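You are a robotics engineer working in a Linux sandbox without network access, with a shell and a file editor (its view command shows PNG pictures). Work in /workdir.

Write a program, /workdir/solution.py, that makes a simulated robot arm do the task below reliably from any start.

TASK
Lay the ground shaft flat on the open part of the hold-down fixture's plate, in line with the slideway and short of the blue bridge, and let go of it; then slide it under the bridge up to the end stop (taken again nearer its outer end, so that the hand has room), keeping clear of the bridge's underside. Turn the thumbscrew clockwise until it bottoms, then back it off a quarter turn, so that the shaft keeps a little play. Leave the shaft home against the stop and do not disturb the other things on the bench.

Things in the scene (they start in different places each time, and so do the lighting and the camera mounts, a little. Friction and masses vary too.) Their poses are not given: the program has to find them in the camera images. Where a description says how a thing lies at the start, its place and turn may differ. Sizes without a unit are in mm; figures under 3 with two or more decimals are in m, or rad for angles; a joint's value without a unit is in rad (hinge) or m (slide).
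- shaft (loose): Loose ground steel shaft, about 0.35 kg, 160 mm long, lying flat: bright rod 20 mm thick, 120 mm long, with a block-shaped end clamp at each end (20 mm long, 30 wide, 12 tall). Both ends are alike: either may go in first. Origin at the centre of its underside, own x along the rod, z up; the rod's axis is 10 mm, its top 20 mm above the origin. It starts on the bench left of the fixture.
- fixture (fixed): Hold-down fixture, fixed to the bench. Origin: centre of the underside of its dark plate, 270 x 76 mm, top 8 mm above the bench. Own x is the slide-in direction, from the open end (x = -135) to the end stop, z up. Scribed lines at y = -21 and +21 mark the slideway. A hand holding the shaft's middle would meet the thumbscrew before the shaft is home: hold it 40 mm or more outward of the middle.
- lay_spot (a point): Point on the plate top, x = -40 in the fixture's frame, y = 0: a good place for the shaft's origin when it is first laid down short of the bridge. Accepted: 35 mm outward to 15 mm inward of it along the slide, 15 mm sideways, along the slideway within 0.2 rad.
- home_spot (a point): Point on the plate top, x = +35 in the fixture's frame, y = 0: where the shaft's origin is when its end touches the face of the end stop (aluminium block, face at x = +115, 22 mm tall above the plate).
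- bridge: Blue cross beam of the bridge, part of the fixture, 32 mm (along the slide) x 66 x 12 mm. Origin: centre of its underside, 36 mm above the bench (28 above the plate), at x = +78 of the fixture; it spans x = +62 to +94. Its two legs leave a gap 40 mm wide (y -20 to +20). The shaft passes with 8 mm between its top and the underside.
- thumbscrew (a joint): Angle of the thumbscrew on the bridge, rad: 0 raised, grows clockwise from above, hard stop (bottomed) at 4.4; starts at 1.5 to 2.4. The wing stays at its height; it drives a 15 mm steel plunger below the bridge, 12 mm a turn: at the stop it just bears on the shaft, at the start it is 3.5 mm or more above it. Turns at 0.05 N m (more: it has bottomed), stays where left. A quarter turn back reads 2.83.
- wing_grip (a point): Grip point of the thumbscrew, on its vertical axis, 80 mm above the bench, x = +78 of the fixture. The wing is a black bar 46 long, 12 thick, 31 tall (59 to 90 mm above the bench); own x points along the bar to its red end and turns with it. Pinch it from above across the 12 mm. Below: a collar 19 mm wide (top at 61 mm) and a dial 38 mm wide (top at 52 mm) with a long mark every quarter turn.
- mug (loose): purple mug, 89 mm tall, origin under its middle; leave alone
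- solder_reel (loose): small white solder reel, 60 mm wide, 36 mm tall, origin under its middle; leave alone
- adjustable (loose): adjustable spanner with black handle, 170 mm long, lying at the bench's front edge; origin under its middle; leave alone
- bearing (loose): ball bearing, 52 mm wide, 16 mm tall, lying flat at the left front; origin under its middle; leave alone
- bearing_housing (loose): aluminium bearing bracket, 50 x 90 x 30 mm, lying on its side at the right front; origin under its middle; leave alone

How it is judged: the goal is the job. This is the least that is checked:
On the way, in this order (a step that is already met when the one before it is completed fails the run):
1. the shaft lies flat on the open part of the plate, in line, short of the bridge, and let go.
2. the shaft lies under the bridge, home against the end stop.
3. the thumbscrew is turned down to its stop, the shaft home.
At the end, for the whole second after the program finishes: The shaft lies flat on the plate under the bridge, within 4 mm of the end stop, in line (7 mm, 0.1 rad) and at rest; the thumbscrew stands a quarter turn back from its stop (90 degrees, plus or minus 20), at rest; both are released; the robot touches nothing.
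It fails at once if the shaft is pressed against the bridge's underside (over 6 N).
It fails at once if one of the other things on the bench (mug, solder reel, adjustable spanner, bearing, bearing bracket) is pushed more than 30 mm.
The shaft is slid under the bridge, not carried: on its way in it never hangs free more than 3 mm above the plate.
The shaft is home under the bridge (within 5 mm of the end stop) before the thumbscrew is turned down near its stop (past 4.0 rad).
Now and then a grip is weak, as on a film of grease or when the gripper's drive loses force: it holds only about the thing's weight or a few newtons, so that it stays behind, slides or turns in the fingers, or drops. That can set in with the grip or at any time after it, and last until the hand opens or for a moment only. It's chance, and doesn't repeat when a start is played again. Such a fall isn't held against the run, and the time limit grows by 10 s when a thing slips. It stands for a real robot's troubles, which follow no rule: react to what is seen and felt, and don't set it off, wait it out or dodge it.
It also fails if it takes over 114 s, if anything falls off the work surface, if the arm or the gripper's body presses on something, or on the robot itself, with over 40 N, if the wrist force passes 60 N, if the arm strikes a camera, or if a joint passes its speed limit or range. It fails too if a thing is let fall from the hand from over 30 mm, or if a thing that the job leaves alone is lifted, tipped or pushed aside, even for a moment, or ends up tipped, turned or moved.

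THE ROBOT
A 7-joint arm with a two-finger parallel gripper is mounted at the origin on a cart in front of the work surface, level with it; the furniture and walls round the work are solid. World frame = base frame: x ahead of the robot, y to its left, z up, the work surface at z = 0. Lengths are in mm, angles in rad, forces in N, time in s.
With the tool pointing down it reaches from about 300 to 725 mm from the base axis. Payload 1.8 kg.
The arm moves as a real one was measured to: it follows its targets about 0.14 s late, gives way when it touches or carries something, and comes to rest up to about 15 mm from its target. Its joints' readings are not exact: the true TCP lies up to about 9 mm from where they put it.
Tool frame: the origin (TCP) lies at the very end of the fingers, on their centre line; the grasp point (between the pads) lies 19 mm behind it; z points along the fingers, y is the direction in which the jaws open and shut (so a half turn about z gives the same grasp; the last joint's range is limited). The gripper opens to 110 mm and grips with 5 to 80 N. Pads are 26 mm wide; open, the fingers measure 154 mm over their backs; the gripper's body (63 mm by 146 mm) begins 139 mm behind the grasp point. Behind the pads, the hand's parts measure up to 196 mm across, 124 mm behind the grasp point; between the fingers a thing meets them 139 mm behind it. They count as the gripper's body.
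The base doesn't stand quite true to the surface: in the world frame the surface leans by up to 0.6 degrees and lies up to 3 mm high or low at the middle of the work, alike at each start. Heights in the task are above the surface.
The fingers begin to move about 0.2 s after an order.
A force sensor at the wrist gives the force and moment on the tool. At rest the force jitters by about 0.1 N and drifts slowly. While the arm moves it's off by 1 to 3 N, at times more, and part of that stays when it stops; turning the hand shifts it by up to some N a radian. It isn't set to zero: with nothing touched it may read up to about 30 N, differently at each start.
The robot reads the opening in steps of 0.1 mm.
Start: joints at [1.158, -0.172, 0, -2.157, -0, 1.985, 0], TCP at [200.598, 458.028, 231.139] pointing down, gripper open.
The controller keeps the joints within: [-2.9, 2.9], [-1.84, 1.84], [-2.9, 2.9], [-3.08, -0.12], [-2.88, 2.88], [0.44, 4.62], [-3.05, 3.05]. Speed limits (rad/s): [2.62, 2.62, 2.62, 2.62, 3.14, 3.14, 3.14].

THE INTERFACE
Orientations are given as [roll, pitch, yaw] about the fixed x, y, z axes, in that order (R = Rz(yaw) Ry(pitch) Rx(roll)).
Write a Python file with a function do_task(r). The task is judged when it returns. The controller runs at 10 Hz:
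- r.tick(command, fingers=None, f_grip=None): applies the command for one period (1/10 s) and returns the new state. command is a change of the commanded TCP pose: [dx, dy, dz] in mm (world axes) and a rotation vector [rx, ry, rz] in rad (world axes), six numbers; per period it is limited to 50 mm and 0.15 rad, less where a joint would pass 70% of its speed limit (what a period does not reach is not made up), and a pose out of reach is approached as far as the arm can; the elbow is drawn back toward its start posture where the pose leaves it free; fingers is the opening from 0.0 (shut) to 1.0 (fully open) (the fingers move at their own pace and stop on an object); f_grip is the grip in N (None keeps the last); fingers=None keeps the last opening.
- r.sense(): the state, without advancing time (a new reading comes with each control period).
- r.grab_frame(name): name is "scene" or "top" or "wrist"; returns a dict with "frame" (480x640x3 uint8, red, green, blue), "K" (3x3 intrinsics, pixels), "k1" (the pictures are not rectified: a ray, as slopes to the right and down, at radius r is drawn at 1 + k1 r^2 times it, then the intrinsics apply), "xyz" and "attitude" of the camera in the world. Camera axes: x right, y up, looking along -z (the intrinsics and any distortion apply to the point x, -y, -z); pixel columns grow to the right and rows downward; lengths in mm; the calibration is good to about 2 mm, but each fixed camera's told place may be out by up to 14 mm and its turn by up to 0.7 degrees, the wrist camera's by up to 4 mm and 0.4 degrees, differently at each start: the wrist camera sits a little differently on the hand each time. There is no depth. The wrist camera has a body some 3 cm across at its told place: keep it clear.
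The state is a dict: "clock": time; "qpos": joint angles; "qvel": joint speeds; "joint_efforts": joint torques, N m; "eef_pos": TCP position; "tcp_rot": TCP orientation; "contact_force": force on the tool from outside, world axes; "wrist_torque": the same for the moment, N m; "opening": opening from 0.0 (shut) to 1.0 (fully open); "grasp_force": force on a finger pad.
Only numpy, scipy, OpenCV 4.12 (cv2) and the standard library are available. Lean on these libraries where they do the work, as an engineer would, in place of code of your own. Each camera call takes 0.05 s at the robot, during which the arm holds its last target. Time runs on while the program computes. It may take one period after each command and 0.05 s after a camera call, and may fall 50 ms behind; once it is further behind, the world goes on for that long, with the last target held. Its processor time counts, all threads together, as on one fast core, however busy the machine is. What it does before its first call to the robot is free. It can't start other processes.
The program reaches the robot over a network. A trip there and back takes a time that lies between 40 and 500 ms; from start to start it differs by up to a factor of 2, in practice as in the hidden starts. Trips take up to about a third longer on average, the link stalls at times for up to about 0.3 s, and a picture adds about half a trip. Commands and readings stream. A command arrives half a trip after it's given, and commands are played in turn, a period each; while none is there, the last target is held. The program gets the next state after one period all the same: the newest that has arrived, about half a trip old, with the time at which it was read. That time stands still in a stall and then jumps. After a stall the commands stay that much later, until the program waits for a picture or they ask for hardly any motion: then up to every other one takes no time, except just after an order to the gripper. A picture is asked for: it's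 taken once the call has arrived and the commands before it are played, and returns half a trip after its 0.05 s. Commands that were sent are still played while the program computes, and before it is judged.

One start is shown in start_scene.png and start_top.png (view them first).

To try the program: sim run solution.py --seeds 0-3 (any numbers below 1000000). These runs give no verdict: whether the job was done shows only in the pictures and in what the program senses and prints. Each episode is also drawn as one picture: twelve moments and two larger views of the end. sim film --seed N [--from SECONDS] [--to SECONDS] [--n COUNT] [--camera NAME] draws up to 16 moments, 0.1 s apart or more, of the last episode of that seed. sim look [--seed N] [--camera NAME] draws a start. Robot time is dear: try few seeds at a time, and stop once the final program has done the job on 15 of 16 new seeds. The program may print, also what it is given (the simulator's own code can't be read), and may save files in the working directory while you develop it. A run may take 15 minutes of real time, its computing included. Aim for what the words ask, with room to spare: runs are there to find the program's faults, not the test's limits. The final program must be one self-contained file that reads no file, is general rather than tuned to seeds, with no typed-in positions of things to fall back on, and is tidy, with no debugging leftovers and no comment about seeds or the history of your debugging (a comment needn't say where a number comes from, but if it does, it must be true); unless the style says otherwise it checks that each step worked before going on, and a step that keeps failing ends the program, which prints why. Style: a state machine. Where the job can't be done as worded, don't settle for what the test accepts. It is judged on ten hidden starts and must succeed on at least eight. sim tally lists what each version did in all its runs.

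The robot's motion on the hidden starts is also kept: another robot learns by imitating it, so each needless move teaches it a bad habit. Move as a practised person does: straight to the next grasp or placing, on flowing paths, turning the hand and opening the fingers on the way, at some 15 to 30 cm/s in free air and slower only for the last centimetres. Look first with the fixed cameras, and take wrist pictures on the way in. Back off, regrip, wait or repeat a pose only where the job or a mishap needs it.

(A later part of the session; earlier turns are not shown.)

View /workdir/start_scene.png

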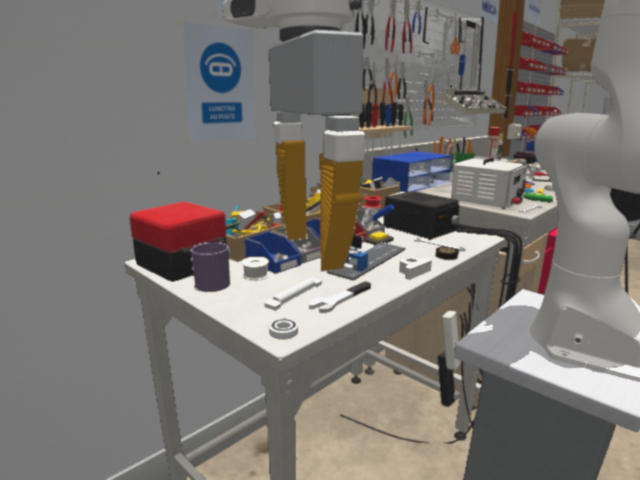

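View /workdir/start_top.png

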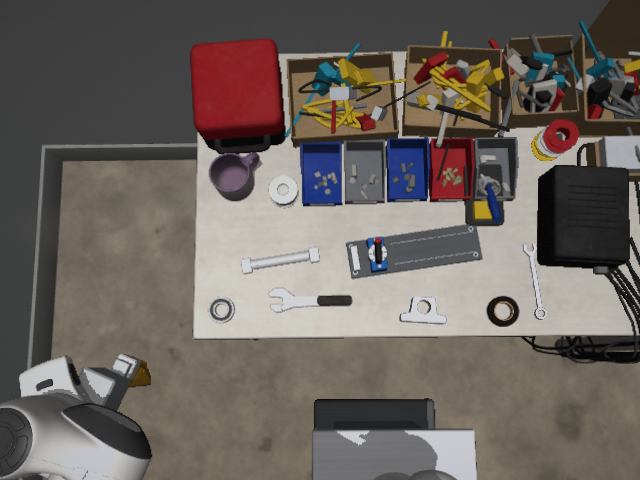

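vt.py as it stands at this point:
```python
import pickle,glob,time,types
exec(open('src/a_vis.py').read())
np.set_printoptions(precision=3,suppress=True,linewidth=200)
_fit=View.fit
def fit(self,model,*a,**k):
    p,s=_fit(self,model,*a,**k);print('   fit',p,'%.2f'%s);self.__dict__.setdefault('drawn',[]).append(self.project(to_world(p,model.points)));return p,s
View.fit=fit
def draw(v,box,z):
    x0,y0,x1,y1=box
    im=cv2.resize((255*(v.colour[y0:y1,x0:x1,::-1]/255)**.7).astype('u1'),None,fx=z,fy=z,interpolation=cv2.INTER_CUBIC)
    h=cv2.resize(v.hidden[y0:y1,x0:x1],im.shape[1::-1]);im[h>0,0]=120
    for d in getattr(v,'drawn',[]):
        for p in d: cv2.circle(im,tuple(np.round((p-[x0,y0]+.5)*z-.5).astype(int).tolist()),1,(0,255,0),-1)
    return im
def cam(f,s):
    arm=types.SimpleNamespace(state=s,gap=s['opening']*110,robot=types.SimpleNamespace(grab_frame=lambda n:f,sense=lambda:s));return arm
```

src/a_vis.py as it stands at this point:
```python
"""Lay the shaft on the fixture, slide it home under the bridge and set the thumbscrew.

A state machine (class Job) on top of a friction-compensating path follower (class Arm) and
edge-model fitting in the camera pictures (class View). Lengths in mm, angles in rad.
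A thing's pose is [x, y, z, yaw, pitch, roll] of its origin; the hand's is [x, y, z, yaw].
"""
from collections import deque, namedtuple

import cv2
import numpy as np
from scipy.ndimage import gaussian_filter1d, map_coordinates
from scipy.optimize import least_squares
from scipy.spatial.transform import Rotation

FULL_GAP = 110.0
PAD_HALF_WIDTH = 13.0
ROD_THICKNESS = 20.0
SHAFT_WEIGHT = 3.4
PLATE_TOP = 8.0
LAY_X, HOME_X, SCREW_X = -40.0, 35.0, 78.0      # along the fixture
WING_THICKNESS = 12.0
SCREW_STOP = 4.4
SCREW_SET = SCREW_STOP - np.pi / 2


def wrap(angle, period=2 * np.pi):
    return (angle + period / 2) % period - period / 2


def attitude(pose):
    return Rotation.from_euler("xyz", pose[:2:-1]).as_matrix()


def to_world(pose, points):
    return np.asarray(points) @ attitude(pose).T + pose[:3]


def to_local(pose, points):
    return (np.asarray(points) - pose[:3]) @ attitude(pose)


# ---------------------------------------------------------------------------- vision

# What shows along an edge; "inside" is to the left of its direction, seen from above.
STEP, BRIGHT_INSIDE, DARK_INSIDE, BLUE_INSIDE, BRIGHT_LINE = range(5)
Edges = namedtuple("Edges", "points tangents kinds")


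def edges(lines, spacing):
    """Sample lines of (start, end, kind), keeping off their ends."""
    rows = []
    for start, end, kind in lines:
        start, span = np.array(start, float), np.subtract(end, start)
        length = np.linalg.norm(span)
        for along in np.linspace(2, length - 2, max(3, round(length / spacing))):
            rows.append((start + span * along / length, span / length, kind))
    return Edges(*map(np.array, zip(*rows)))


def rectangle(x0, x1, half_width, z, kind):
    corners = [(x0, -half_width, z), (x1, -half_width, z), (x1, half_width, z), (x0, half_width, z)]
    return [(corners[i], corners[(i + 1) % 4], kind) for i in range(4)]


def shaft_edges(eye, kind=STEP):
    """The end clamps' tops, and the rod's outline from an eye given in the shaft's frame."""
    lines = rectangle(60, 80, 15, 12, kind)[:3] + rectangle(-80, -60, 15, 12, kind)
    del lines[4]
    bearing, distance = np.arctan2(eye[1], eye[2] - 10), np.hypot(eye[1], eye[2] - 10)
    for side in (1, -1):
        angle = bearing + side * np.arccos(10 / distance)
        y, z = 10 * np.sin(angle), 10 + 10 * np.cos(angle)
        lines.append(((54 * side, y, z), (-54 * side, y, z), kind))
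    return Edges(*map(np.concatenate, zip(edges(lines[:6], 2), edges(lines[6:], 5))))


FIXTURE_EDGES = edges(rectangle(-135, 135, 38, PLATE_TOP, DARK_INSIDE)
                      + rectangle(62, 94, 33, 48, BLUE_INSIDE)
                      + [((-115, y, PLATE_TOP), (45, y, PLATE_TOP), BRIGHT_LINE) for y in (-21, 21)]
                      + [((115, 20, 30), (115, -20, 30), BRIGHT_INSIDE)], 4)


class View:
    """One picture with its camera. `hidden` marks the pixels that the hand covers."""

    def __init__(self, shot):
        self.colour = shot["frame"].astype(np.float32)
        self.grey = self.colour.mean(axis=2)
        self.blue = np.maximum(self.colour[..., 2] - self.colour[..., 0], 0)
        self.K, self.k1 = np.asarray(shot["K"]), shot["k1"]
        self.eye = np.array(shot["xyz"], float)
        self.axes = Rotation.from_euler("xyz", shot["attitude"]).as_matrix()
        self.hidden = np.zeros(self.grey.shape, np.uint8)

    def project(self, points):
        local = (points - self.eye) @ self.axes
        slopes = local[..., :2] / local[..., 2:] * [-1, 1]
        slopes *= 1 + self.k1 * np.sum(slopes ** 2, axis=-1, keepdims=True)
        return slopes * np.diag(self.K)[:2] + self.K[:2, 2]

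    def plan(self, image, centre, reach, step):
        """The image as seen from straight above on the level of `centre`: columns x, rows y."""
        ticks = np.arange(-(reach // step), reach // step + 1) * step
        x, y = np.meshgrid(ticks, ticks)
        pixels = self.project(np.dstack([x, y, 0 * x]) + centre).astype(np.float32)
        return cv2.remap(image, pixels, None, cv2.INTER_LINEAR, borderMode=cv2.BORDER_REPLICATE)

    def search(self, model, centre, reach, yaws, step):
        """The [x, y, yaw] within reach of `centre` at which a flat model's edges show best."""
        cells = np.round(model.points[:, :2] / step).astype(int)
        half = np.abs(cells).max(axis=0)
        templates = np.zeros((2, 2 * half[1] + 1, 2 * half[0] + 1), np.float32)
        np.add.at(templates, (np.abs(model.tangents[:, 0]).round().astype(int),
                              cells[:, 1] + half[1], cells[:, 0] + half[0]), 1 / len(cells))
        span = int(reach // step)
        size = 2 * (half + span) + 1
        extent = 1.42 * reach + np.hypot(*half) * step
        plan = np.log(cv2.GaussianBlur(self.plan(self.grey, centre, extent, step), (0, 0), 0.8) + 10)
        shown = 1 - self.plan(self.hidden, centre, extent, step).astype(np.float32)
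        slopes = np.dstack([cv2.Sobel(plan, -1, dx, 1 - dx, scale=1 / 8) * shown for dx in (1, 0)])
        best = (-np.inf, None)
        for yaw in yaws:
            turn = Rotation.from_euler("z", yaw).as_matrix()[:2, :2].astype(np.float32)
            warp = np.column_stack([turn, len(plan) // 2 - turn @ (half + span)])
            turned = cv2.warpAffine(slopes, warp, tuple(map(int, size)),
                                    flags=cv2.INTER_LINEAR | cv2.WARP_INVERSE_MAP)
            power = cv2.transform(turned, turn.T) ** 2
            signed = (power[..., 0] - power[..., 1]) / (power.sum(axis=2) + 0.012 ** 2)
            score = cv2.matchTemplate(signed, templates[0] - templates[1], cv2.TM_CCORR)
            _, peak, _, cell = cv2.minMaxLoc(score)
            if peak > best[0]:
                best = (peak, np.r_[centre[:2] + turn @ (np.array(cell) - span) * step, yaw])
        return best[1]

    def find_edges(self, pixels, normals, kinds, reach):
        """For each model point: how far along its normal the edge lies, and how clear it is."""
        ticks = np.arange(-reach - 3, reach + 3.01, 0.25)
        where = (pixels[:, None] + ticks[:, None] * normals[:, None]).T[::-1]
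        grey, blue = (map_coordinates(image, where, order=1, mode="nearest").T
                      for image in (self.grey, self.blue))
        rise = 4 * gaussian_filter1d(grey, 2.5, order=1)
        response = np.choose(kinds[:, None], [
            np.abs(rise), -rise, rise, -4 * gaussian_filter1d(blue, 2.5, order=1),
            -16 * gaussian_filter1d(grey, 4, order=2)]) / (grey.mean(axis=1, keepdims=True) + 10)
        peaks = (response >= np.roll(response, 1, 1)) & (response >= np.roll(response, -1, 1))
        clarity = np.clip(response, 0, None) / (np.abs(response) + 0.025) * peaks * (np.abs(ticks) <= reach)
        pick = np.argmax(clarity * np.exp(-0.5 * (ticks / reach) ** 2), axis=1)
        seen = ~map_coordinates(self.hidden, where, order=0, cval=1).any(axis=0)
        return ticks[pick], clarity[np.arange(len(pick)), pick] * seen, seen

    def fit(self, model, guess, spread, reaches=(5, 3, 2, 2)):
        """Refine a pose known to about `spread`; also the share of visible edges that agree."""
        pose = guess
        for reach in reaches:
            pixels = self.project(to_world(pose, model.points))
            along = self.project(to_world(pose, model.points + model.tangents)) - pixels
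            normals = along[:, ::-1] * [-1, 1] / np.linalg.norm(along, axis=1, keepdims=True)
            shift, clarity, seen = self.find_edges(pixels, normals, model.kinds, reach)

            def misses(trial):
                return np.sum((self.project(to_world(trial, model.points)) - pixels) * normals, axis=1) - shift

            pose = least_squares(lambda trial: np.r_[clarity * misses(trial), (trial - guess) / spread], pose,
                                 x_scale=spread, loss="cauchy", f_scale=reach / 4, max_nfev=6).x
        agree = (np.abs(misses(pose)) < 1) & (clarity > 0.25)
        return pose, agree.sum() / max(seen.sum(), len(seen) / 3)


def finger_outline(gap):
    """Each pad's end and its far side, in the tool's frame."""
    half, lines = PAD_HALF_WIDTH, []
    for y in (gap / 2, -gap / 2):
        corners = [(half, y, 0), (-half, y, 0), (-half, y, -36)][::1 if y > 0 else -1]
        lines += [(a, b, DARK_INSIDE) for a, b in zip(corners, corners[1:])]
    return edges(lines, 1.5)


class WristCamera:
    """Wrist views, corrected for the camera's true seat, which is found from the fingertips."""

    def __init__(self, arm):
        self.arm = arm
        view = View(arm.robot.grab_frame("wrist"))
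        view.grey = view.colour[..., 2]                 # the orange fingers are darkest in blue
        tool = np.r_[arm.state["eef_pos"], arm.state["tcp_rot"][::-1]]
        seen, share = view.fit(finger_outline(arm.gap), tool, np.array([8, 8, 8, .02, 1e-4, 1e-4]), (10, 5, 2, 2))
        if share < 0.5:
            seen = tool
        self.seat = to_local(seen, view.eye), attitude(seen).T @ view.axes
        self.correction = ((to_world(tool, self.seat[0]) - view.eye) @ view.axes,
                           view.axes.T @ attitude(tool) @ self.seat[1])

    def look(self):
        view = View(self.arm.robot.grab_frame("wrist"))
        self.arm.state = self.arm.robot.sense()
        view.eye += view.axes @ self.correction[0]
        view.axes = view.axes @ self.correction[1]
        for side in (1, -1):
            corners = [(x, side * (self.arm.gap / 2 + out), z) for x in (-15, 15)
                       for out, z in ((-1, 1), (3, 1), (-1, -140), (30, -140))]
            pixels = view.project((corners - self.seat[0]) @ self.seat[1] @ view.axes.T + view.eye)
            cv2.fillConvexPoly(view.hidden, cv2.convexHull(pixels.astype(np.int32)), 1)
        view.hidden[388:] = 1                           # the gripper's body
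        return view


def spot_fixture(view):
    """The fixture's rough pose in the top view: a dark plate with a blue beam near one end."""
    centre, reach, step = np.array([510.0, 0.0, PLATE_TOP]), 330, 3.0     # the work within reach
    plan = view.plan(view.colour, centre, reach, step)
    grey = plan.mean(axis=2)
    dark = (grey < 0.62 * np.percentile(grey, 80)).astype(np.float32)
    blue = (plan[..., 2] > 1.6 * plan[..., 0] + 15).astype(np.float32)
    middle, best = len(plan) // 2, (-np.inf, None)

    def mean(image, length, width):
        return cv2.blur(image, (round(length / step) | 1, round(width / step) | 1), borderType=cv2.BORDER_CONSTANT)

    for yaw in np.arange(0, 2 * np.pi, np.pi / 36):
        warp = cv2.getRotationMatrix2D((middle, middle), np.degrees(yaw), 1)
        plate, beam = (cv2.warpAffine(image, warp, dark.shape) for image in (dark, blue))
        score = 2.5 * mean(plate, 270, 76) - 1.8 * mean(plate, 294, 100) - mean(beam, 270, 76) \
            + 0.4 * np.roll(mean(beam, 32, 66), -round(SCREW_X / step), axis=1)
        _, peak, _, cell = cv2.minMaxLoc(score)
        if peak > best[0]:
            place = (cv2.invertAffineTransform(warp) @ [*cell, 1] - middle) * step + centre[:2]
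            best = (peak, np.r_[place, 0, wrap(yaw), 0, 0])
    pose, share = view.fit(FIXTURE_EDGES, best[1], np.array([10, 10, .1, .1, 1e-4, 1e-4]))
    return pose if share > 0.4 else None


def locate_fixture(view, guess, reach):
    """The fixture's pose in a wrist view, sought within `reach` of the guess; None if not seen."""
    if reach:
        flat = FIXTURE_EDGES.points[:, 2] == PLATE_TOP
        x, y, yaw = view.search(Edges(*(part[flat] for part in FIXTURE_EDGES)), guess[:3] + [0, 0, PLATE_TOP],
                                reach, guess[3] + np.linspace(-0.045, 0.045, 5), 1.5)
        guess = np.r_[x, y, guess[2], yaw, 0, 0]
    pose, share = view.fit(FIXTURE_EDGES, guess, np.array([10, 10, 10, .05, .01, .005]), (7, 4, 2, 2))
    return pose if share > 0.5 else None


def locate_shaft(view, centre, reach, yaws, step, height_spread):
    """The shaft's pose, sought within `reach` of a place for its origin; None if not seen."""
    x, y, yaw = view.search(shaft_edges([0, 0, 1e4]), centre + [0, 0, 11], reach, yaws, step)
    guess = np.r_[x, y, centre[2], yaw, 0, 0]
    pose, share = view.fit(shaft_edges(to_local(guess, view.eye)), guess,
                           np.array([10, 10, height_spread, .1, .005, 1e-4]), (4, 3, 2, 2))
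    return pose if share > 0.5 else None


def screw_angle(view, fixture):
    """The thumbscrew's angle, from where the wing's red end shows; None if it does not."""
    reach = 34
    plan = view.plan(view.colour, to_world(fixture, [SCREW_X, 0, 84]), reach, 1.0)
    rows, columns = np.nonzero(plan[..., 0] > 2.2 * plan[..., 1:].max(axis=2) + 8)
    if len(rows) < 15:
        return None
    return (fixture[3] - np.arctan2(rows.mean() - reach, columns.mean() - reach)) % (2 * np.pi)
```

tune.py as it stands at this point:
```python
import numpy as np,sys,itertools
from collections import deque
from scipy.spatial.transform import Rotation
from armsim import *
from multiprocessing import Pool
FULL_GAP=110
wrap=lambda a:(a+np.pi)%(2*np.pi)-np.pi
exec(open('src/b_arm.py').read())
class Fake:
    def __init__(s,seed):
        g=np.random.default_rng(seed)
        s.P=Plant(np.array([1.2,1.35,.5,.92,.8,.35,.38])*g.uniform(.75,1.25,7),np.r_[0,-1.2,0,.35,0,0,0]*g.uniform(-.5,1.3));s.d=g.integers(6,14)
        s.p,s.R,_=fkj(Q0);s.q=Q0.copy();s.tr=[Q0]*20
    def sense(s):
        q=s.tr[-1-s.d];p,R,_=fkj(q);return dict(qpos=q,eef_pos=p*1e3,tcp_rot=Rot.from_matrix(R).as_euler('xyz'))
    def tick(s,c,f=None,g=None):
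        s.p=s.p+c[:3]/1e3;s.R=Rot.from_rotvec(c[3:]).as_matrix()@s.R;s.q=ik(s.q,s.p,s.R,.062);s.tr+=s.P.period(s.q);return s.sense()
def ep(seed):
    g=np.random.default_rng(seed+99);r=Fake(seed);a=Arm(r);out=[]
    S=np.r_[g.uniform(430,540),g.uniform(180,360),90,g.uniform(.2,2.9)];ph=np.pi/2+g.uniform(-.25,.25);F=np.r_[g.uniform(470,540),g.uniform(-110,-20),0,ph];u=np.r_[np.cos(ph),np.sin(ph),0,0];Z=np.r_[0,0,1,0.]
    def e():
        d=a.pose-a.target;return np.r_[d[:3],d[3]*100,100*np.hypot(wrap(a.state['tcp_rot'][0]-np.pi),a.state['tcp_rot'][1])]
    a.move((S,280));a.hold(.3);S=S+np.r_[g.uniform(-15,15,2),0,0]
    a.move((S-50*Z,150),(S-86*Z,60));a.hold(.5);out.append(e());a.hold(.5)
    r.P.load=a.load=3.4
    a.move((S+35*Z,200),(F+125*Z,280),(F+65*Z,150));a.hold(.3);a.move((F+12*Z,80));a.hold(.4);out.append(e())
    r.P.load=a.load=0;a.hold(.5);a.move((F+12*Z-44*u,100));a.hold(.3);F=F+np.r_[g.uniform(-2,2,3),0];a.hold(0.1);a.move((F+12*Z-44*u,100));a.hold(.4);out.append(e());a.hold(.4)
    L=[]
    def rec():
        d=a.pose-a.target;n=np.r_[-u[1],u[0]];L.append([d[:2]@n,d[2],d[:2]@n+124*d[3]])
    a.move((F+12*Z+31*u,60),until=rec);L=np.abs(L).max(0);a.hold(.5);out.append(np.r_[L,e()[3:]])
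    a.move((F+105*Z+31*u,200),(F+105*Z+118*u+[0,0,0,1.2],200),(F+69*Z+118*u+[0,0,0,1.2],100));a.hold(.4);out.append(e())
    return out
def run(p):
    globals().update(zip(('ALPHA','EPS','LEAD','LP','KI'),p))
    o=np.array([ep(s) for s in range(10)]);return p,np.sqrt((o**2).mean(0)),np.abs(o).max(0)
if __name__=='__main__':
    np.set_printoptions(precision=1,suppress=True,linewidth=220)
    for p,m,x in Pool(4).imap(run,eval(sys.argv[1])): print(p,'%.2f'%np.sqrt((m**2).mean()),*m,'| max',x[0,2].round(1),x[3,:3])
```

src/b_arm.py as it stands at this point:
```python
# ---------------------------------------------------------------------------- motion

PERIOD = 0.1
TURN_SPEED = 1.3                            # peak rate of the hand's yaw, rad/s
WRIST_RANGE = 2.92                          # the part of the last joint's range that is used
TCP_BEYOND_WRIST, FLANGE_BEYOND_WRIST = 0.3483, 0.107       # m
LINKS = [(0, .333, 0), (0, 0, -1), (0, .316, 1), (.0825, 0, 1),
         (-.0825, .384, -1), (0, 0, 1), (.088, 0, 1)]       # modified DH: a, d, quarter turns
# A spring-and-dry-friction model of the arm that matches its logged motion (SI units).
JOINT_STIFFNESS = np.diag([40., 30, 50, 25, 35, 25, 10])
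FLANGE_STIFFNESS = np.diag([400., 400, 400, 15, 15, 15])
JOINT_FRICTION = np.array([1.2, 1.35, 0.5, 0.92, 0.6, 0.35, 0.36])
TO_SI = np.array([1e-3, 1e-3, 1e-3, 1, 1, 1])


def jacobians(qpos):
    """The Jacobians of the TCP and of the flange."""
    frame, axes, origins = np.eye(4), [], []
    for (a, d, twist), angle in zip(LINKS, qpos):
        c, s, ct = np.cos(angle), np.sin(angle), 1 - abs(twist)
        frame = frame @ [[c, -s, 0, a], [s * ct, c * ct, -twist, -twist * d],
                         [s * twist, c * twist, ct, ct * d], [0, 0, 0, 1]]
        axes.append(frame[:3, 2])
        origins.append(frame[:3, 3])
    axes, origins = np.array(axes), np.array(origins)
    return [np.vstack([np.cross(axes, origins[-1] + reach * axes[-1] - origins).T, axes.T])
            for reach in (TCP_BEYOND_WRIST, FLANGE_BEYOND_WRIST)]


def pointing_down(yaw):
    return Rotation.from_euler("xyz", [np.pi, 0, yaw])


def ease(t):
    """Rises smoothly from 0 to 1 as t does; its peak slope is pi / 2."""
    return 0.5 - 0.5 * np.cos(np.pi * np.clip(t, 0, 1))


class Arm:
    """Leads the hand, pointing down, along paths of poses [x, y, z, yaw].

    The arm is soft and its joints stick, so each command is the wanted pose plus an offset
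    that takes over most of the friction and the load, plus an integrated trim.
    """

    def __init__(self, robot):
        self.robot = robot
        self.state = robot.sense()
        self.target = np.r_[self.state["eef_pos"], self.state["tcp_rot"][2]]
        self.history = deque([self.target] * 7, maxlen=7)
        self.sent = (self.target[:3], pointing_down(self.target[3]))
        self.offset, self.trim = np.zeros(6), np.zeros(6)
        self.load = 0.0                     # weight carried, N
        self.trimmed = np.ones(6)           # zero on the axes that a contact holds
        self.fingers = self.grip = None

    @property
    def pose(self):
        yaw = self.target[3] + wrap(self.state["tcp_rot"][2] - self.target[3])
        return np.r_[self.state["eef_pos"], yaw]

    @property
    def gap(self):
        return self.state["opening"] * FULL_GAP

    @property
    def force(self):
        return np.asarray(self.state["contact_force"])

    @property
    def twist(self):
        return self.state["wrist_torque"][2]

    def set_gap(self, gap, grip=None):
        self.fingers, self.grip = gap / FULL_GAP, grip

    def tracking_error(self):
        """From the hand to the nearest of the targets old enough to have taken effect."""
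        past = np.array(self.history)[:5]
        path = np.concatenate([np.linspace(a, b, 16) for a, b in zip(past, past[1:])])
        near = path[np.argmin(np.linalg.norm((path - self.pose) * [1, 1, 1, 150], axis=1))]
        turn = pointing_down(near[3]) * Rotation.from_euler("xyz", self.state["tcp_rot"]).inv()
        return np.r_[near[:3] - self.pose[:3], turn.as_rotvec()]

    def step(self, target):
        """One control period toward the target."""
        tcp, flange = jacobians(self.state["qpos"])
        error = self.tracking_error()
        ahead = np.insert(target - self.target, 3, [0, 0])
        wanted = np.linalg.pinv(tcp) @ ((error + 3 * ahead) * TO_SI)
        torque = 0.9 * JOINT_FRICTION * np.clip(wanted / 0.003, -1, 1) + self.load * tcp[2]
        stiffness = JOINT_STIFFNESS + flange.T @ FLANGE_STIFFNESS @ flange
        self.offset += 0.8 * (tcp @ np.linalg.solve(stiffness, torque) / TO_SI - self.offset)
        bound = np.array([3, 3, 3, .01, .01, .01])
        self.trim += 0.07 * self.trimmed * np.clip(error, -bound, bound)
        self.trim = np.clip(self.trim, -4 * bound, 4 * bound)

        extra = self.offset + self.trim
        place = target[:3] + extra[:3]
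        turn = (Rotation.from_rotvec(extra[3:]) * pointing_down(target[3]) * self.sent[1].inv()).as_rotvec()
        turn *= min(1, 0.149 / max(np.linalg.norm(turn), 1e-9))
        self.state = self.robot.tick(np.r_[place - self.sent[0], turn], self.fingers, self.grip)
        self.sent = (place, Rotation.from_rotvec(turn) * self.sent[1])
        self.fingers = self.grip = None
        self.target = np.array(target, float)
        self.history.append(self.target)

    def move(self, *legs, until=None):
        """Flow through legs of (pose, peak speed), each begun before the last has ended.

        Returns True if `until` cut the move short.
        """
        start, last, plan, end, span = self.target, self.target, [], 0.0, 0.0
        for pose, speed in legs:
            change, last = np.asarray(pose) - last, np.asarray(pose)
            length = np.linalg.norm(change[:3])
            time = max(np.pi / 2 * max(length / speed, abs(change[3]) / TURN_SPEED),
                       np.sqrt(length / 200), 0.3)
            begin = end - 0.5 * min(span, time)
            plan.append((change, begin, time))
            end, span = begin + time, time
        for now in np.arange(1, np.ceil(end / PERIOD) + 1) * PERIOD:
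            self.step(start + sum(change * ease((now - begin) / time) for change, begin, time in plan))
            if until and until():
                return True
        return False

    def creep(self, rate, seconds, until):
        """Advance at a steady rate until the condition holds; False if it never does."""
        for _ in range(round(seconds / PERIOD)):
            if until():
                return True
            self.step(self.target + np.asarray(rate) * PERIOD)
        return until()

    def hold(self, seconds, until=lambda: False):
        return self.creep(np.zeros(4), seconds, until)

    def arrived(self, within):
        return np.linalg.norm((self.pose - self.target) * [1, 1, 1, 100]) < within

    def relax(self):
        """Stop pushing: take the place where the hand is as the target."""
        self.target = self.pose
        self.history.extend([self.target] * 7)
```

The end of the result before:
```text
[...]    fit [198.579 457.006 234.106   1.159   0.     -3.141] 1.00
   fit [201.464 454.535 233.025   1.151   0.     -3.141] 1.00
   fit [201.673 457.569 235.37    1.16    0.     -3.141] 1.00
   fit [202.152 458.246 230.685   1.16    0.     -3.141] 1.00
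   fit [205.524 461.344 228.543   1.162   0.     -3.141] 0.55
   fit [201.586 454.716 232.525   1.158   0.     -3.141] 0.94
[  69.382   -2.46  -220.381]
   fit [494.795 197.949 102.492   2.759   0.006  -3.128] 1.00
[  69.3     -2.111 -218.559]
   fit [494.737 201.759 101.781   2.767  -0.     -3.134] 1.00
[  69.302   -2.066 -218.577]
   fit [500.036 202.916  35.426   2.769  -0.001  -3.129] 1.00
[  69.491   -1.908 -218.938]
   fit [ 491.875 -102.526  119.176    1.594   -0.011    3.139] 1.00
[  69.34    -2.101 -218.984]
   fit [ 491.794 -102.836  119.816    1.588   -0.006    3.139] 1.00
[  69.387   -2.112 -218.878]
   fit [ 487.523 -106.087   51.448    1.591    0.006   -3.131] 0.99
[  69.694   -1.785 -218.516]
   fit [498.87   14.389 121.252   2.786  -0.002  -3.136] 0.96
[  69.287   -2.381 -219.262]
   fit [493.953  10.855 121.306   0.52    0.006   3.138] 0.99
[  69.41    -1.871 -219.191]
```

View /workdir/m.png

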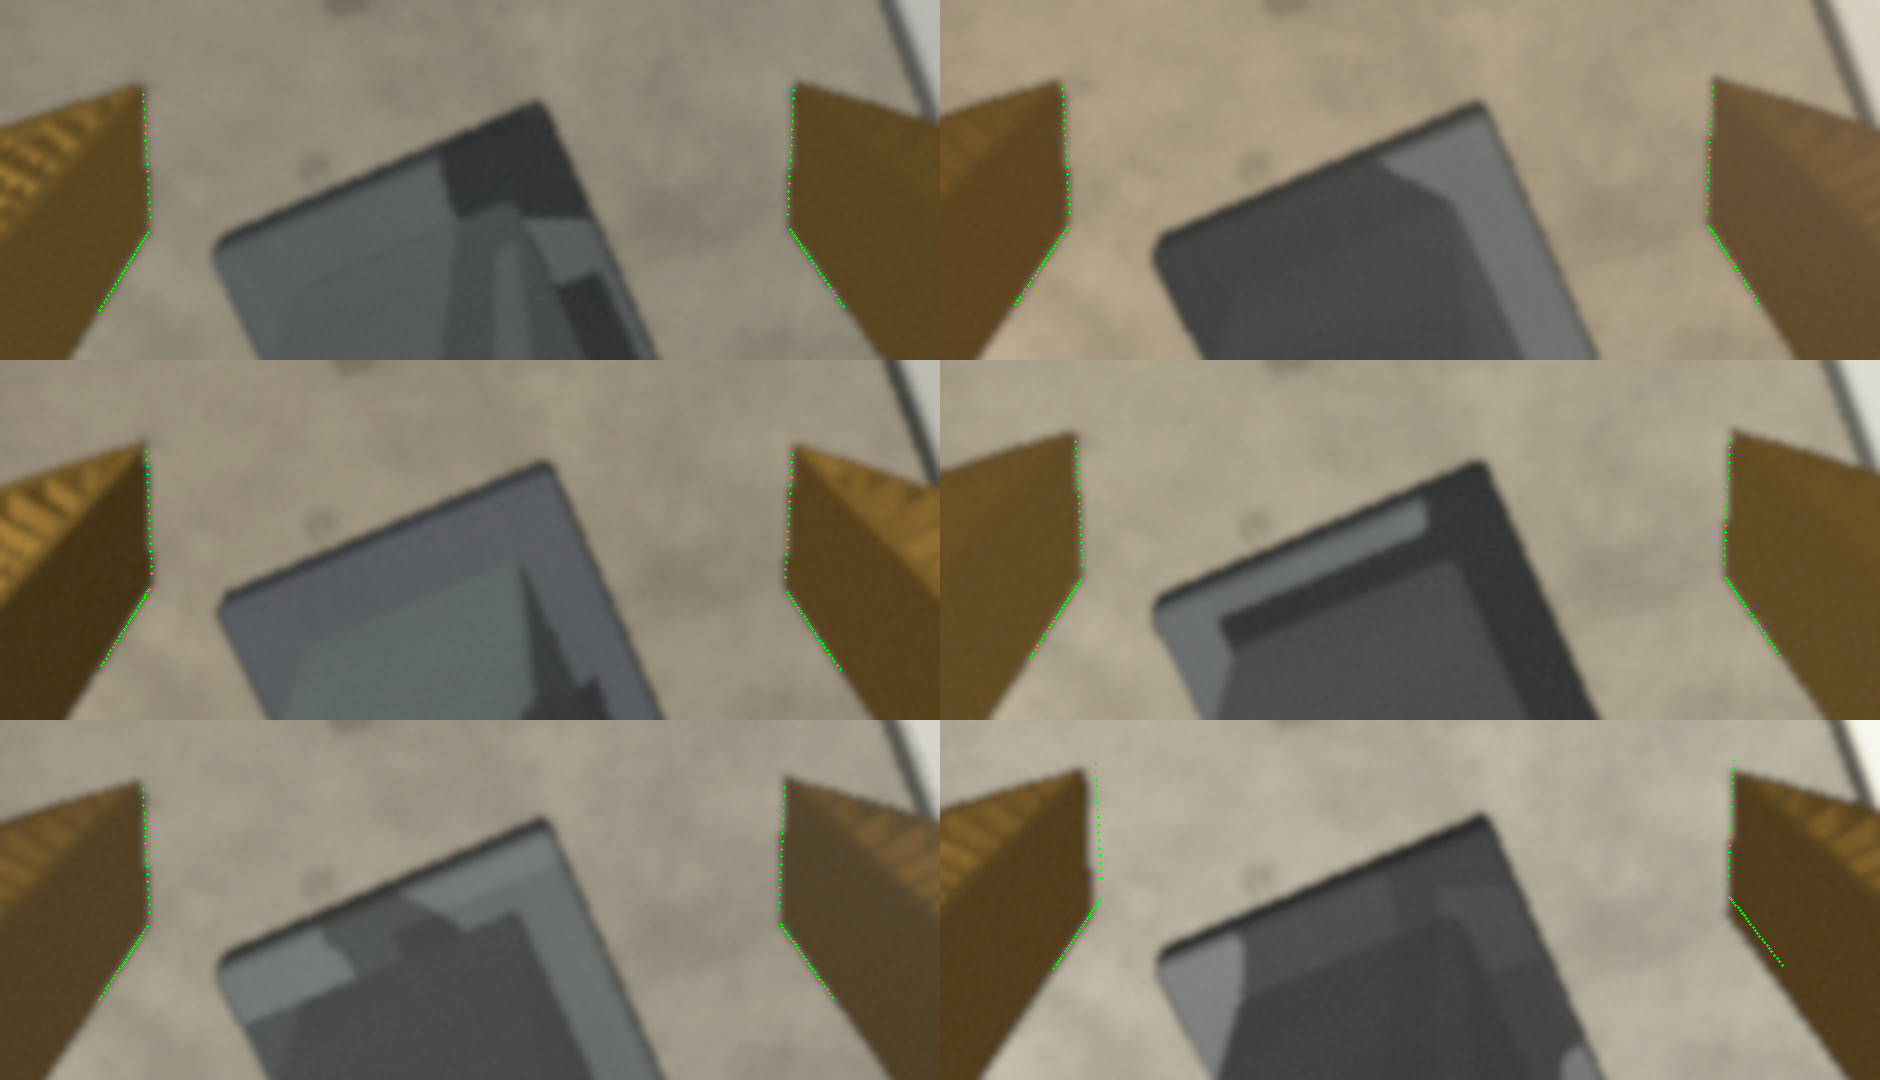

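```bash
cd /workdir; python3 - <<'E'
s=open('src/a_vis.py').read()
s=s.replace("from collections import deque, namedtuple\n","from collections import Counter, deque, namedtuple\n")
s=s.replace("def find_edges(self, pixels, normals, kinds, reach):","def find_edges(self, pixels, normals, kinds, reach, faint):").replace("+ 0.025) * peaks","+ faint) * peaks")
s=s.replace("reaches=(5, 3, 2, 2)):","reaches, faint=0.025):").replace("model.kinds, reach)","model.kinds, reach, faint)").replace("max_nfev=6","max_nfev=10")
s=s.replace("np.array([10, 10, .1, .1, 1e-4, 1e-4]))","np.array([10, 10, .1, .1, 1e-4, 1e-4]), (5, 3, 2))")
a=s.index("class WristCamera");b=s.index("        for side in (1, -1):\n            corners = [(x, side")
s=s[:a]+'''class WristCamera:
    """Wrist views, corrected for the camera's true seat, which is found from the fingertips."""

    def __init__(self, arm):
        self.arm = arm
        view = View(arm.picture("wrist"))
        view.grey = view.colour[..., 2]                 # the orange fingers are darkest in blue
        told = np.r_[arm.state["eef_pos"], arm.state["tcp_rot"][::-1]]
        seen, share = view.fit(finger_outline(arm.gap), told, np.array([8, 8, 8, .01, 1e-4, 1e-4]),
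                               (12, 8, 4, 2, 2), faint=0.15)
        if share < 0.7:
            seen = told
        self.seat = to_local(seen, view.eye), attitude(seen).T @ view.axes
        self.correction = ((to_world(told, self.seat[0]) - view.eye) @ view.axes,
                           view.axes.T @ attitude(told) @ self.seat[1])

    def look(self):
        view = View(self.arm.picture("wrist"))
        view.eye += view.axes @ self.correction[0]
        view.axes = view.axes @ self.correction[1]
'''+s[b:]
s=s.replace('''def edges(lines''','''def select(model, keep):
    return Edges(*(part[keep] for part in model))


def edges(lines''')
s=s.replace('''        flat = FIXTURE_EDGES.points[:, 2] == PLATE_TOP
        x, y, yaw = view.search(Edges(*(part[flat] for part in FIXTURE_EDGES)), guess[:3] + [0, 0, PLATE_TOP],
                                reach, guess[3] + np.linspace(-0.045, 0.045, 5), 1.5)''','''        plate = select(FIXTURE_EDGES, FIXTURE_EDGES.points[:, 2] == PLATE_TOP)
        x, y, yaw = view.search(plate, guess[:3] + [0, 0, PLATE_TOP], reach, around(guess[3], 0.05), 1.5)''')
s=s.replace('''def attitude(''','''def around(yaw, spread):
    return yaw + np.linspace(-spread, spread, 2 * round(spread / 0.025) + 1)


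def attitude(''')
s=s.replace('''def screw_angle''','''def locate_shaft_on_plate(view, fixture, expected_x):
    """The [x, y, yaw] in the fixture's frame of a shaft on the slideway, from what the bridge
    leaves in sight; None if it is not seen there."""
    centre = to_world(fixture, [expected_x, 0, PLATE_TOP])
    model = shaft_edges([0, 0, 1e4])
    x, y, yaw = view.search(select(model, model.points[:, 0] < 10), centre + [0, 0, 11], 45,
                            around(fixture[3], 0.1), 1.0)
    along, across, _ = to_local(fixture, [x, y, centre[2]])
    guess = np.r_[to_world(fixture, [along, across, PLATE_TOP]), yaw, fixture[4:]]
    model = shaft_edges(to_local(guess, view.eye), BRIGHT_INSIDE)
    pose, share = view.fit(select(model, model.points[:, 0] + along < 48), guess,
                           np.array([10, 10, .1, .1, 1e-4, 1e-4]), (4, 2, 2))
    return np.r_[to_local(fixture, pose[:3])[:2], pose[3] - fixture[3]] if share > 0.5 else None


def screw_angle''')
open('src/a_vis.py','w').write(s)
s=open('src/b_arm.py').read()
s=s.replace('''    def set_gap''','''    def picture(self, camera):
        shot = self.robot.grab_frame(camera)
        self.state = self.robot.sense()
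        self.history.extend([self.target] * 2)
        return shot

    def set_gap''')
open('src/b_arm.py','w').write(s)
E
cat > src/c_job.py <<'E'
# ---------------------------------------------------------------------------- the job

CLEAR_HEIGHT = 116.0        # of the fingertips above the bench: passes over the thumbscrew
LOOK_HEIGHT = 80.0
WING_HEIGHT = 69.0
TIP_CLEARANCE = 3.5         # of the fingertips above what the shaft lies on
OUTER_GRIP = 43.0           # outward of the shaft's middle
STRADDLE_GAP, LOOK_GAP = 42.0, 80.0
SHAFT_GRIP, WING_GRIP = 50.0, 40.0
ALL_YAWS = np.arange(0, np.pi, np.pi / 45)
MAX_VISITS = 5              # of any one state
UP = np.array([0, 0, 1.0, 0])
TURN = np.array([0, 0, 0, 1.0])


class Failure(Exception):
    """The job cannot go on."""


def wrist_angle(place, yaw):
    """The last joint's angle with the hand pointing down at this place and yaw."""
    return np.arctan2(place[1], place[0]) - yaw


class Job:
    """The state machine. Each state is a method that returns the next one, or None at the end."""

    def __init__(self, robot):
        self.arm = Arm(robot)
        self.camera = WristCamera(self.arm)
        self.lookout = self.arm.target      # a pose that leaves the top camera's view free
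        self.fixture = self.shaft = None    # poses in the world
        self.from_top = False               # whether those two still carry the top camera's error
        self.held_at = None                 # the fingertips' height above the shaft's underside
        self.on_plate = None                # the shaft's [x, y, yaw] in the fixture's frame
        self.screw = None                   # the thumbscrew's angle as last seen
        self.screw_zero = None              # the yaw of the gripping hand at screw angle 0
        self.bottomed = False
        self.trouble = ""

    def run(self):
        visits, state = Counter(), self.survey
        while state:
            name = state.__name__
            visits[name] += 1
            if visits[name] > MAX_VISITS:
                raise Failure(f"step '{name}' keeps failing: {self.trouble}")
            print(f"{self.arm.state['clock']:5.1f} s  {name}")
            state = state()

    def mishap(self, trouble, state):
        self.trouble = trouble
        print(f"         {trouble}")
        return state

    # ------------------------------------------------------------------ helpers

    def on_fixture(self, x, y, z, yaw=0.0):
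        """A hand pose given in the fixture's frame."""
        return np.r_[to_world(self.fixture, [x, y, z]), self.fixture[3] + yaw]

    def hand_x(self):
        return to_local(self.fixture, self.arm.pose[:3])[0]

    def lifted(self, height=CLEAR_HEIGHT):
        """The hand's target, raised to at least this height above the bench."""
        return self.arm.target + max(0, self.fixture[2] + height - self.arm.target[2]) * UP

    def see_fixture(self, reach=0):
        """Take a wrist picture and bring the fixture's pose up to date; returns the view."""
        for search in (reach, 40):
            view = self.camera.look()
            pose = locate_fixture(view, self.fixture, search)
            if pose is not None:
                self.fixture = pose
                return view
        raise Failure("the fixture does not show in the wrist camera")

    def lower(self, *legs):
        """Bring the open fingers down astride something; False if they land on anything first."""
        arm, rest = self.arm, self.arm.force[2]

        def touching():
            return arm.force[2] - rest > 6

        arm.move(*legs, until=touching)
        arm.hold(0.8, lambda: touching() or arm.arrived(1.8))
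        if touching():
            arm.relax()
            if arm.pose[2] > legs[-1][0][2] + 6:
                return False
            arm.move((arm.target + 2 * UP, 50))
        return True

    def pinch(self, thickness, grip):
        """Shut the fingers; True if they stop on something of this thickness."""
        arm, gaps = self.arm, deque([np.inf], maxlen=2)
        open_gap = arm.gap

        def stopped():
            gaps.append(arm.gap)
            return arm.gap < open_gap - 3 and abs(gaps[0] - gaps[1]) < 0.5 and arm.state["grasp_force"] > 1

        arm.trimmed[:] = 0
        arm.set_gap(0, grip)
        arm.hold(1.5, stopped)
        arm.relax()
        return abs(arm.gap - thickness) < 3

    def release(self, gap=STRADDLE_GAP):
        arm = self.arm
        arm.load = 0.0
        arm.relax()
        arm.set_gap(gap)
        if not arm.hold(2.0, lambda: arm.gap > gap - 8):
            raise Failure("the fingers do not open")
        arm.trimmed[:] = 1

    def dropped(self):
        return self.arm.gap < ROD_THICKNESS - 5

    # ------------------------------------------------------------------ the shaft

    def survey(self):
        """Find the fixture and the shaft with the top camera."""
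        view = View(self.arm.picture("top"))
        first_time = self.shaft is None
        fixture = spot_fixture(view)
        if fixture is None:
            return self.mishap("the fixture does not show in the top camera", self.survey)
        offset, reach = (300, 180) if first_time else (130, 300)        # left of the fixture
        shaft = locate_shaft(view, fixture[:3] + [0, offset, 0], reach, ALL_YAWS, 2.0, 0.1)
        if shaft is None:
            return self.mishap("the shaft does not show in the top camera", self.survey)
        self.fixture, self.shaft, self.from_top = fixture, shaft, True
        return self.approach

    def approach(self):
        """Go above the shaft, lined up with it, and find it exactly."""
        arm, shaft = self.arm, self.shaft
        yaws = [yaw for yaw in wrap(shaft[3], np.pi) + np.pi * np.arange(-1, 3)
                if abs(wrist_angle(shaft, yaw)) < WRIST_RANGE - 0.1]
        yaw = min(yaws, key=lambda y: abs(y - arm.target[3]) + abs(y - self.fixture[3]))
        open_bench = self.from_top and to_local(self.fixture, shaft[:3])[0] > 200
        arm.set_gap(LOOK_GAP)
        arm.move((np.r_[shaft[:2], self.fixture[2] + (LOOK_HEIGHT if open_bench else CLEAR_HEIGHT), yaw], 300))
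        seen = locate_shaft(self.camera.look(), shaft[:3], 40, around(yaw, 0.1), 1.0, 10)
        if seen is None:
            return self.mishap("the shaft is not where it was seen", self.search)
        if self.from_top:
            self.fixture[:2] += seen[:2] - shaft[:2]
        self.shaft, self.from_top = seen, False
        return self.pick

    def pick(self):
        """Take the shaft by its middle."""
        arm = self.arm
        grasp = self.shaft[:4] + TIP_CLEARANCE * UP
        arm.set_gap(STRADDLE_GAP)
        if not self.lower((grasp + 28 * UP, 160), (grasp, 70)):
            return self.mishap("the fingers landed on something", self.search)
        if not self.pinch(ROD_THICKNESS, SHAFT_GRIP):
            return self.mishap("the fingers did not shut on the rod", self.search)
        self.held_at = arm.pose[2] - self.shaft[2]
        return self.carry

    def carry(self):
        """Over the thumbscrew to above the open part of the plate."""
        arm = self.arm
        arm.load = SHAFT_WEIGHT
        arm.trimmed[:] = 1
        if arm.move((self.lifted(), 220), (self.on_fixture(LAY_X, 0, CLEAR_HEIGHT), 300), until=self.dropped):
            return self.mishap("the shaft slipped out of the hand", self.search)
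        self.see_fixture(25)
        return self.lay

    def lay(self):
        """Lower the shaft until the plate takes its weight, and let go."""
        arm = self.arm
        spot = self.on_fixture(LAY_X, 0, PLATE_TOP + self.held_at)
        rest = arm.force[2]

        def height():
            return arm.pose[2] - spot[2]

        def down():
            # Higher up, one end of a shaft that has tipped in the fingers is pressed level.
            return self.dropped() or arm.force[2] - rest > (SHAFT_WEIGHT + 0.5 if height() < 4 else 14)

        if not arm.move((spot + 25 * UP, 200), (spot, 60), until=down):
            arm.trimmed[2] = 0
            arm.creep(-15 * UP, 1.5, down)
        if self.dropped():
            return self.mishap("the shaft slipped out of the hand", self.search)
        if height() > 15 or not down():
            arm.relax()
            return self.mishap("the shaft did not come down on the plate", self.carry)
        self.release()
        return self.check_laid

    def check_laid(self):
        """Move toward the shaft's outer end and see how it lies."""
        self.arm.move((self.on_fixture(LAY_X - OUTER_GRIP, 0, PLATE_TOP + TIP_CLEARANCE + 1), 120))
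        view = self.see_fixture()
        self.on_plate = locate_shaft_on_plate(view, self.fixture, LAY_X)
        if self.on_plate is None or np.any(np.abs(self.on_plate - [LAY_X - 8, 0, 0]) > [20, 10, 0.12]):
            return self.mishap("the shaft does not lie in line on the open plate", self.search)
        return self.regrip

    def regrip(self):
        """Take the lying shaft near its outer end."""
        x, y, yaw = self.on_plate
        grasp = self.on_fixture(x - OUTER_GRIP, y - OUTER_GRIP * yaw, PLATE_TOP + TIP_CLEARANCE, yaw)
        if not self.arm.arrived(2.5, grasp) and not self.lower((grasp, 100)):
            return self.mishap("the fingers landed on something", self.check_home)
        if not self.pinch(ROD_THICKNESS, SHAFT_GRIP):
            return self.mishap("the fingers did not shut on the rod", self.check_home)
        return self.slide

    def slide(self):
        """Slide the shaft along the middle of the slideway until it meets the stop."""
        arm = self.arm
        x, y, yaw = self.on_plate
        start = to_local(self.fixture, arm.pose[:3])
        end, z = start[0] + HOME_X - x, start[2] - 0.5
        inward = np.r_[attitude(self.fixture)[:, 0], 0]
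        rest, places = arm.force, deque([-np.inf] * 4, maxlen=4)

        def push():
            return (rest - arm.force) @ inward[:3]

        def stopped():
            places.append(self.hand_x())
            stalled = places[-1] - places[0] < 0.5 and places[-1] > end - 3
            return stalled or push() > 7 or places[-1] > end + 5

        at_legs = -30 < x < -14             # too near the bridge to be lined up on the way
        arm.trimmed[[0, 1, 5]] = 1
        if not arm.move((self.on_fixture(start[0] - 12 * at_legs, 0, z), 60), (self.on_fixture(end, 0, z), 60),
                        until=lambda: push() > 9):
            arm.trimmed[:] = 0
            arm.creep(15 * inward, 2.0, stopped)
        return self.check_home

    def check_home(self):
        """Let go and see where the shaft is, and how the thumbscrew stands."""
        self.release()
        view = self.see_fixture()
        self.on_plate = locate_shaft_on_plate(view, self.fixture, self.hand_x() + OUTER_GRIP - 20)
        if self.on_plate is None:
            return self.mishap("the shaft does not show on the slideway", self.search)
        if np.any(np.abs(self.on_plate - [HOME_X, 0, 0]) > [2, 5.5, 0.07]):
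            return self.mishap(f"the shaft is not home, {HOME_X - self.on_plate[0]:.1f} mm short", self.regrip)
        self.screw = screw_angle(view, self.fixture)
        return self.check_screw if self.screw is None else self.take_wing

    def search(self):
        """Look for a lost shaft below the hand, or else with the top camera."""
        arm = self.arm
        self.release()
        arm.move((self.lifted(), 200))
        arm.set_gap(FULL_GAP)
        arm.hold(1.0, lambda: arm.gap > FULL_GAP - 2)
        seen = locate_shaft(self.camera.look(), np.r_[arm.pose[:2], self.fixture[2] + 3], 130, ALL_YAWS, 1.5, 8)
        if seen is None:
            arm.move((self.lifted(self.lookout[2]), 250), (self.lookout, 300))
            return self.survey
        self.shaft = seen
        return self.approach

    # ------------------------------------------------------------------ the thumbscrew

    def screw_in_hand(self):
        return self.screw_zero - self.arm.pose[3]

    def wing_slipped(self):
        """The wing cannot turn in the fingers without prising them apart."""
        return abs(self.arm.gap - WING_THICKNESS) > 3

    def at_screw_angle(self, angle):
        return np.r_[self.arm.target[:3], self.screw_zero - angle]

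    def take_wing(self):
        """Pinch the wing the way round that leaves the wrist room for the whole turn."""
        arm = self.arm
        axis = self.on_fixture(SCREW_X, 0, WING_HEIGHT)
        most = wrist_angle(axis, 0) + WRIST_RANGE
        furthest = SCREW_SET if self.bottomed else SCREW_STOP + 0.1
        zeros = [zero for zero in self.fixture[3] + np.pi * np.arange(-1, 3)
                 if wrist_angle(axis, zero - max(furthest, self.screw)) < WRIST_RANGE]
        # Where the wrist falls a little short, the shutting fingers turn the wing into line.
        self.screw_zero = min(zeros, key=lambda zero: abs(zero - self.screw - arm.target[3])
                              + 8 * max(0, zero - self.screw - most))
        grasp = np.r_[axis[:3], min(self.screw_zero - self.screw, most)]
        above = CLEAR_HEIGHT - 10
        if not self.lower((self.lifted(above), 220), (grasp + (above - WING_HEIGHT) * UP, 220), (grasp, 90)):
            return self.mishap("the fingers landed on the wing", self.check_screw)
        if not self.pinch(WING_THICKNESS, WING_GRIP):
            return self.mishap("the fingers did not shut on the wing", self.check_screw)
        return self.back_off if self.bottomed else self.tighten

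    def tighten(self):
        """Turn clockwise, slowly at the end, until the stop is felt."""
        arm, rest = self.arm, self.arm.twist

        def resisted():
            return arm.twist - rest > 0.25

        def ended():
            return resisted() or self.wing_slipped()

        if not arm.move((self.at_screw_angle(SCREW_STOP - 0.03), 100), until=ended):
            arm.creep(-0.12 * TURN, 1.5, ended)
        if self.wing_slipped():
            return self.mishap("the wing turned in the fingers", self.check_screw)
        if not resisted() or abs(self.screw_in_hand() - SCREW_STOP) > 0.15:
            return self.mishap(f"the stop was not met as expected, at {self.screw_in_hand():.2f} rad",
                               self.check_screw)
        self.bottomed = True
        arm.relax()
        return self.back_off

    def back_off(self):
        """Turn back to a quarter turn from the stop."""
        arm = self.arm
        if arm.move((self.at_screw_angle(SCREW_SET), 100), until=self.wing_slipped):
            return self.mishap("the wing turned in the fingers", self.check_screw)
        arm.hold(0.8, lambda: abs(self.screw_in_hand() - SCREW_SET) < 0.04)
        return self.check_screw

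    def check_screw(self):
        """Let go, rise clear and see how the thumbscrew stands."""
        self.release(STRADDLE_GAP + 12)
        self.arm.move((self.lifted(CLEAR_HEIGHT + 10), 160))
        self.screw = screw_angle(self.see_fixture(), self.fixture)
        if self.screw is None:
            return self.mishap("the wing's red end does not show", self.check_screw)
        if self.bottomed and abs(self.screw - SCREW_SET) < 0.2:
            print(f"done: shaft {HOME_X - self.on_plate[0]:.1f} mm from the stop, thumbscrew at {self.screw:.2f} rad")
            return None
        return self.take_wing


def do_task(r):
    try:
        Job(r).run()
    except Failure as why:
        print(f"stopped: {why}")
E
python3 - <<'E'
s=open('src/b_arm.py').read()
s=s.replace('''    def arrived(self, within):
        return np.linalg.norm((self.pose - self.target) * [1, 1, 1, 100]) < within''','''    def near(self, pose, within):
        return np.linalg.norm((self.pose - pose) * [1, 1, 1, 100]) < within''')
open('src/b_arm.py','w').write(s)
s=open('src/c_job.py').read()
s=s.replace("arm.arrived(1.8)","arm.near(arm.target, 1.8)").replace("arrived(2.5, grasp)","near(grasp, 2.5)")
open('src/c_job.py','w').write(s)
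E
cat > src/z_dev.py <<'E'


import pickle as _pk, time as _tm, os as _os
_real=do_task; _L=dict(ticks=[],pics=[],fits=[],notes=[])
_f0=View.fit
def _fit(self,model,*a,**k):
    p,s=_f0(self,model,*a,**k); _L['fits'].append((len(_L['pics'])-1,self.project(to_world(p,model.points)),p.copy(),s)); return p,s
View.fit=_fit
_s0=Arm.step
def _step(self,t):
    _s0(self,t); _L['ticks'].append((self.target.copy(),self.state,self.offset+self.trim))
Arm.step=_step
_p0=Arm.picture
def _pic(self,n):
    f=_p0(self,n); _L['pics'].append((len(_L['ticks']),n,f,self.state)); return f
Arm.picture=_pic
_pr=print
def print(*a):
    _L['notes'].append((len(_L['ticks']),' '.join(map(str,a)))); _pr(*a)
def do_task(r):
    try: _real(r)
    finally:
        n='d/r_%d.pkl'%(_tm.time()*10%1e7); _pk.dump(_L,open(n,'wb')); _pr(n, 'shares',[round(float(f[3]),2) for f in _L['fits']])
E
cat > mk.sh <<'E'
cat src/a_vis.py src/b_arm.py src/c_job.py > solution.py; cat solution.py src/z_dev.py > dev.py
E
cat > show.py <<'E'
import pickle,sys,numpy as np,cv2
np.set_printoptions(precision=1,suppress=True,linewidth=200)
L=pickle.load(open(sys.argv[1],'rb'))
a,b=(float(sys.argv[2]),float(sys.argv[3])) if len(sys.argv)>3 else (0,0)
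for i,(t,s,o) in enumerate(L['ticks']):
    if not a<=s['clock']<b: continue
    for k,n in L['notes']:
        if k==i: print('##',n)
    y=(s['tcp_rot'][2]-t[3]+np.pi)%(2*np.pi)-np.pi
    print('%.2f'%s['clock'],t[:3],'%.2f'%t[3],'e',s['eef_pos']-t[:3],'%.0f'%(y*1e3),'o',o[:3],'F',s['contact_force'],'Mz %.2f gap %.1f gf %.1f'%(s['wrist_torque'][2],s['opening']*110,s['grasp_force']))
np.set_printoptions(precision=3)
for k,px,p,s in L['fits']: print(k,L['pics'][k][1],p,'%.2f'%s)
ims=[]
for k,(i,n,f,s) in enumerate(L['pics']):
    if k==0: continue
    im=cv2.resize((255*(f['frame'][:420,140:500,::-1]/255)**.7).astype('u1'),None,fx=1.7,fy=1.7,interpolation=cv2.INTER_CUBIC)
    for kk,px,p,sh in L['fits']:
        if kk==k:
            for q in px: cv2.circle(im,tuple(np.round((q-[140,0]+.5)*1.7-.5).astype(int).tolist()),1,(0,255,0),-1)
    cv2.putText(im,'%d t=%.1f'%(k,s['clock']),(5,20),0,.7,(0,255,255),2);ims.append(im)
while len(ims)%3: ims.append(ims[0]*0)
cv2.imwrite('m.png',np.vstack([np.hstack(ims[i:i+3]) for i in range(0,len(ims),3)]))
E
sh mk.sh; sim run dev.py --seeds 0
```

```text
seed 0: ran (31.09 s, 0.96 s of it while the program computed)
  peaks (forces smoothed over 0.04 s; joint_speed as a share of its limit): {'wrist_N': 13.83, 'joint_speed': 0.55}
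  printed:
      0.2 s  survey
      0.5 s  approach
      3.2 s  pick
             the fingers did not shut on the rod
      5.1 s  search
      7.5 s  approach
      8.2 s  pick
             the fingers did not shut on the rod
     10.4 s  search
     12.8 s  approach
     13.5 s  pick
             the fingers did not shut on the rod
     15.7 s  search
     18.1 s  approach
     18.8 s  pick
             the fingers did not shut on the rod
     21.0 s  search
     23.3 s  approach
     24.0 s  pick
             the fingers did not shut on the rod
     26.6 s  search
    stopped: step 'approach' keeps failing: the fingers did not shut on the rod
    d/r_2170294.pkl shares [1.0, 0.94, 0.95, 0.73, 0.74, 0.74, 0.73, 0.71, 0.73, 0.7, 0.76, 0.77, 0.72]
seed 0 drawn, picture: /workdir/pics/film_3_0.png
1 run
```

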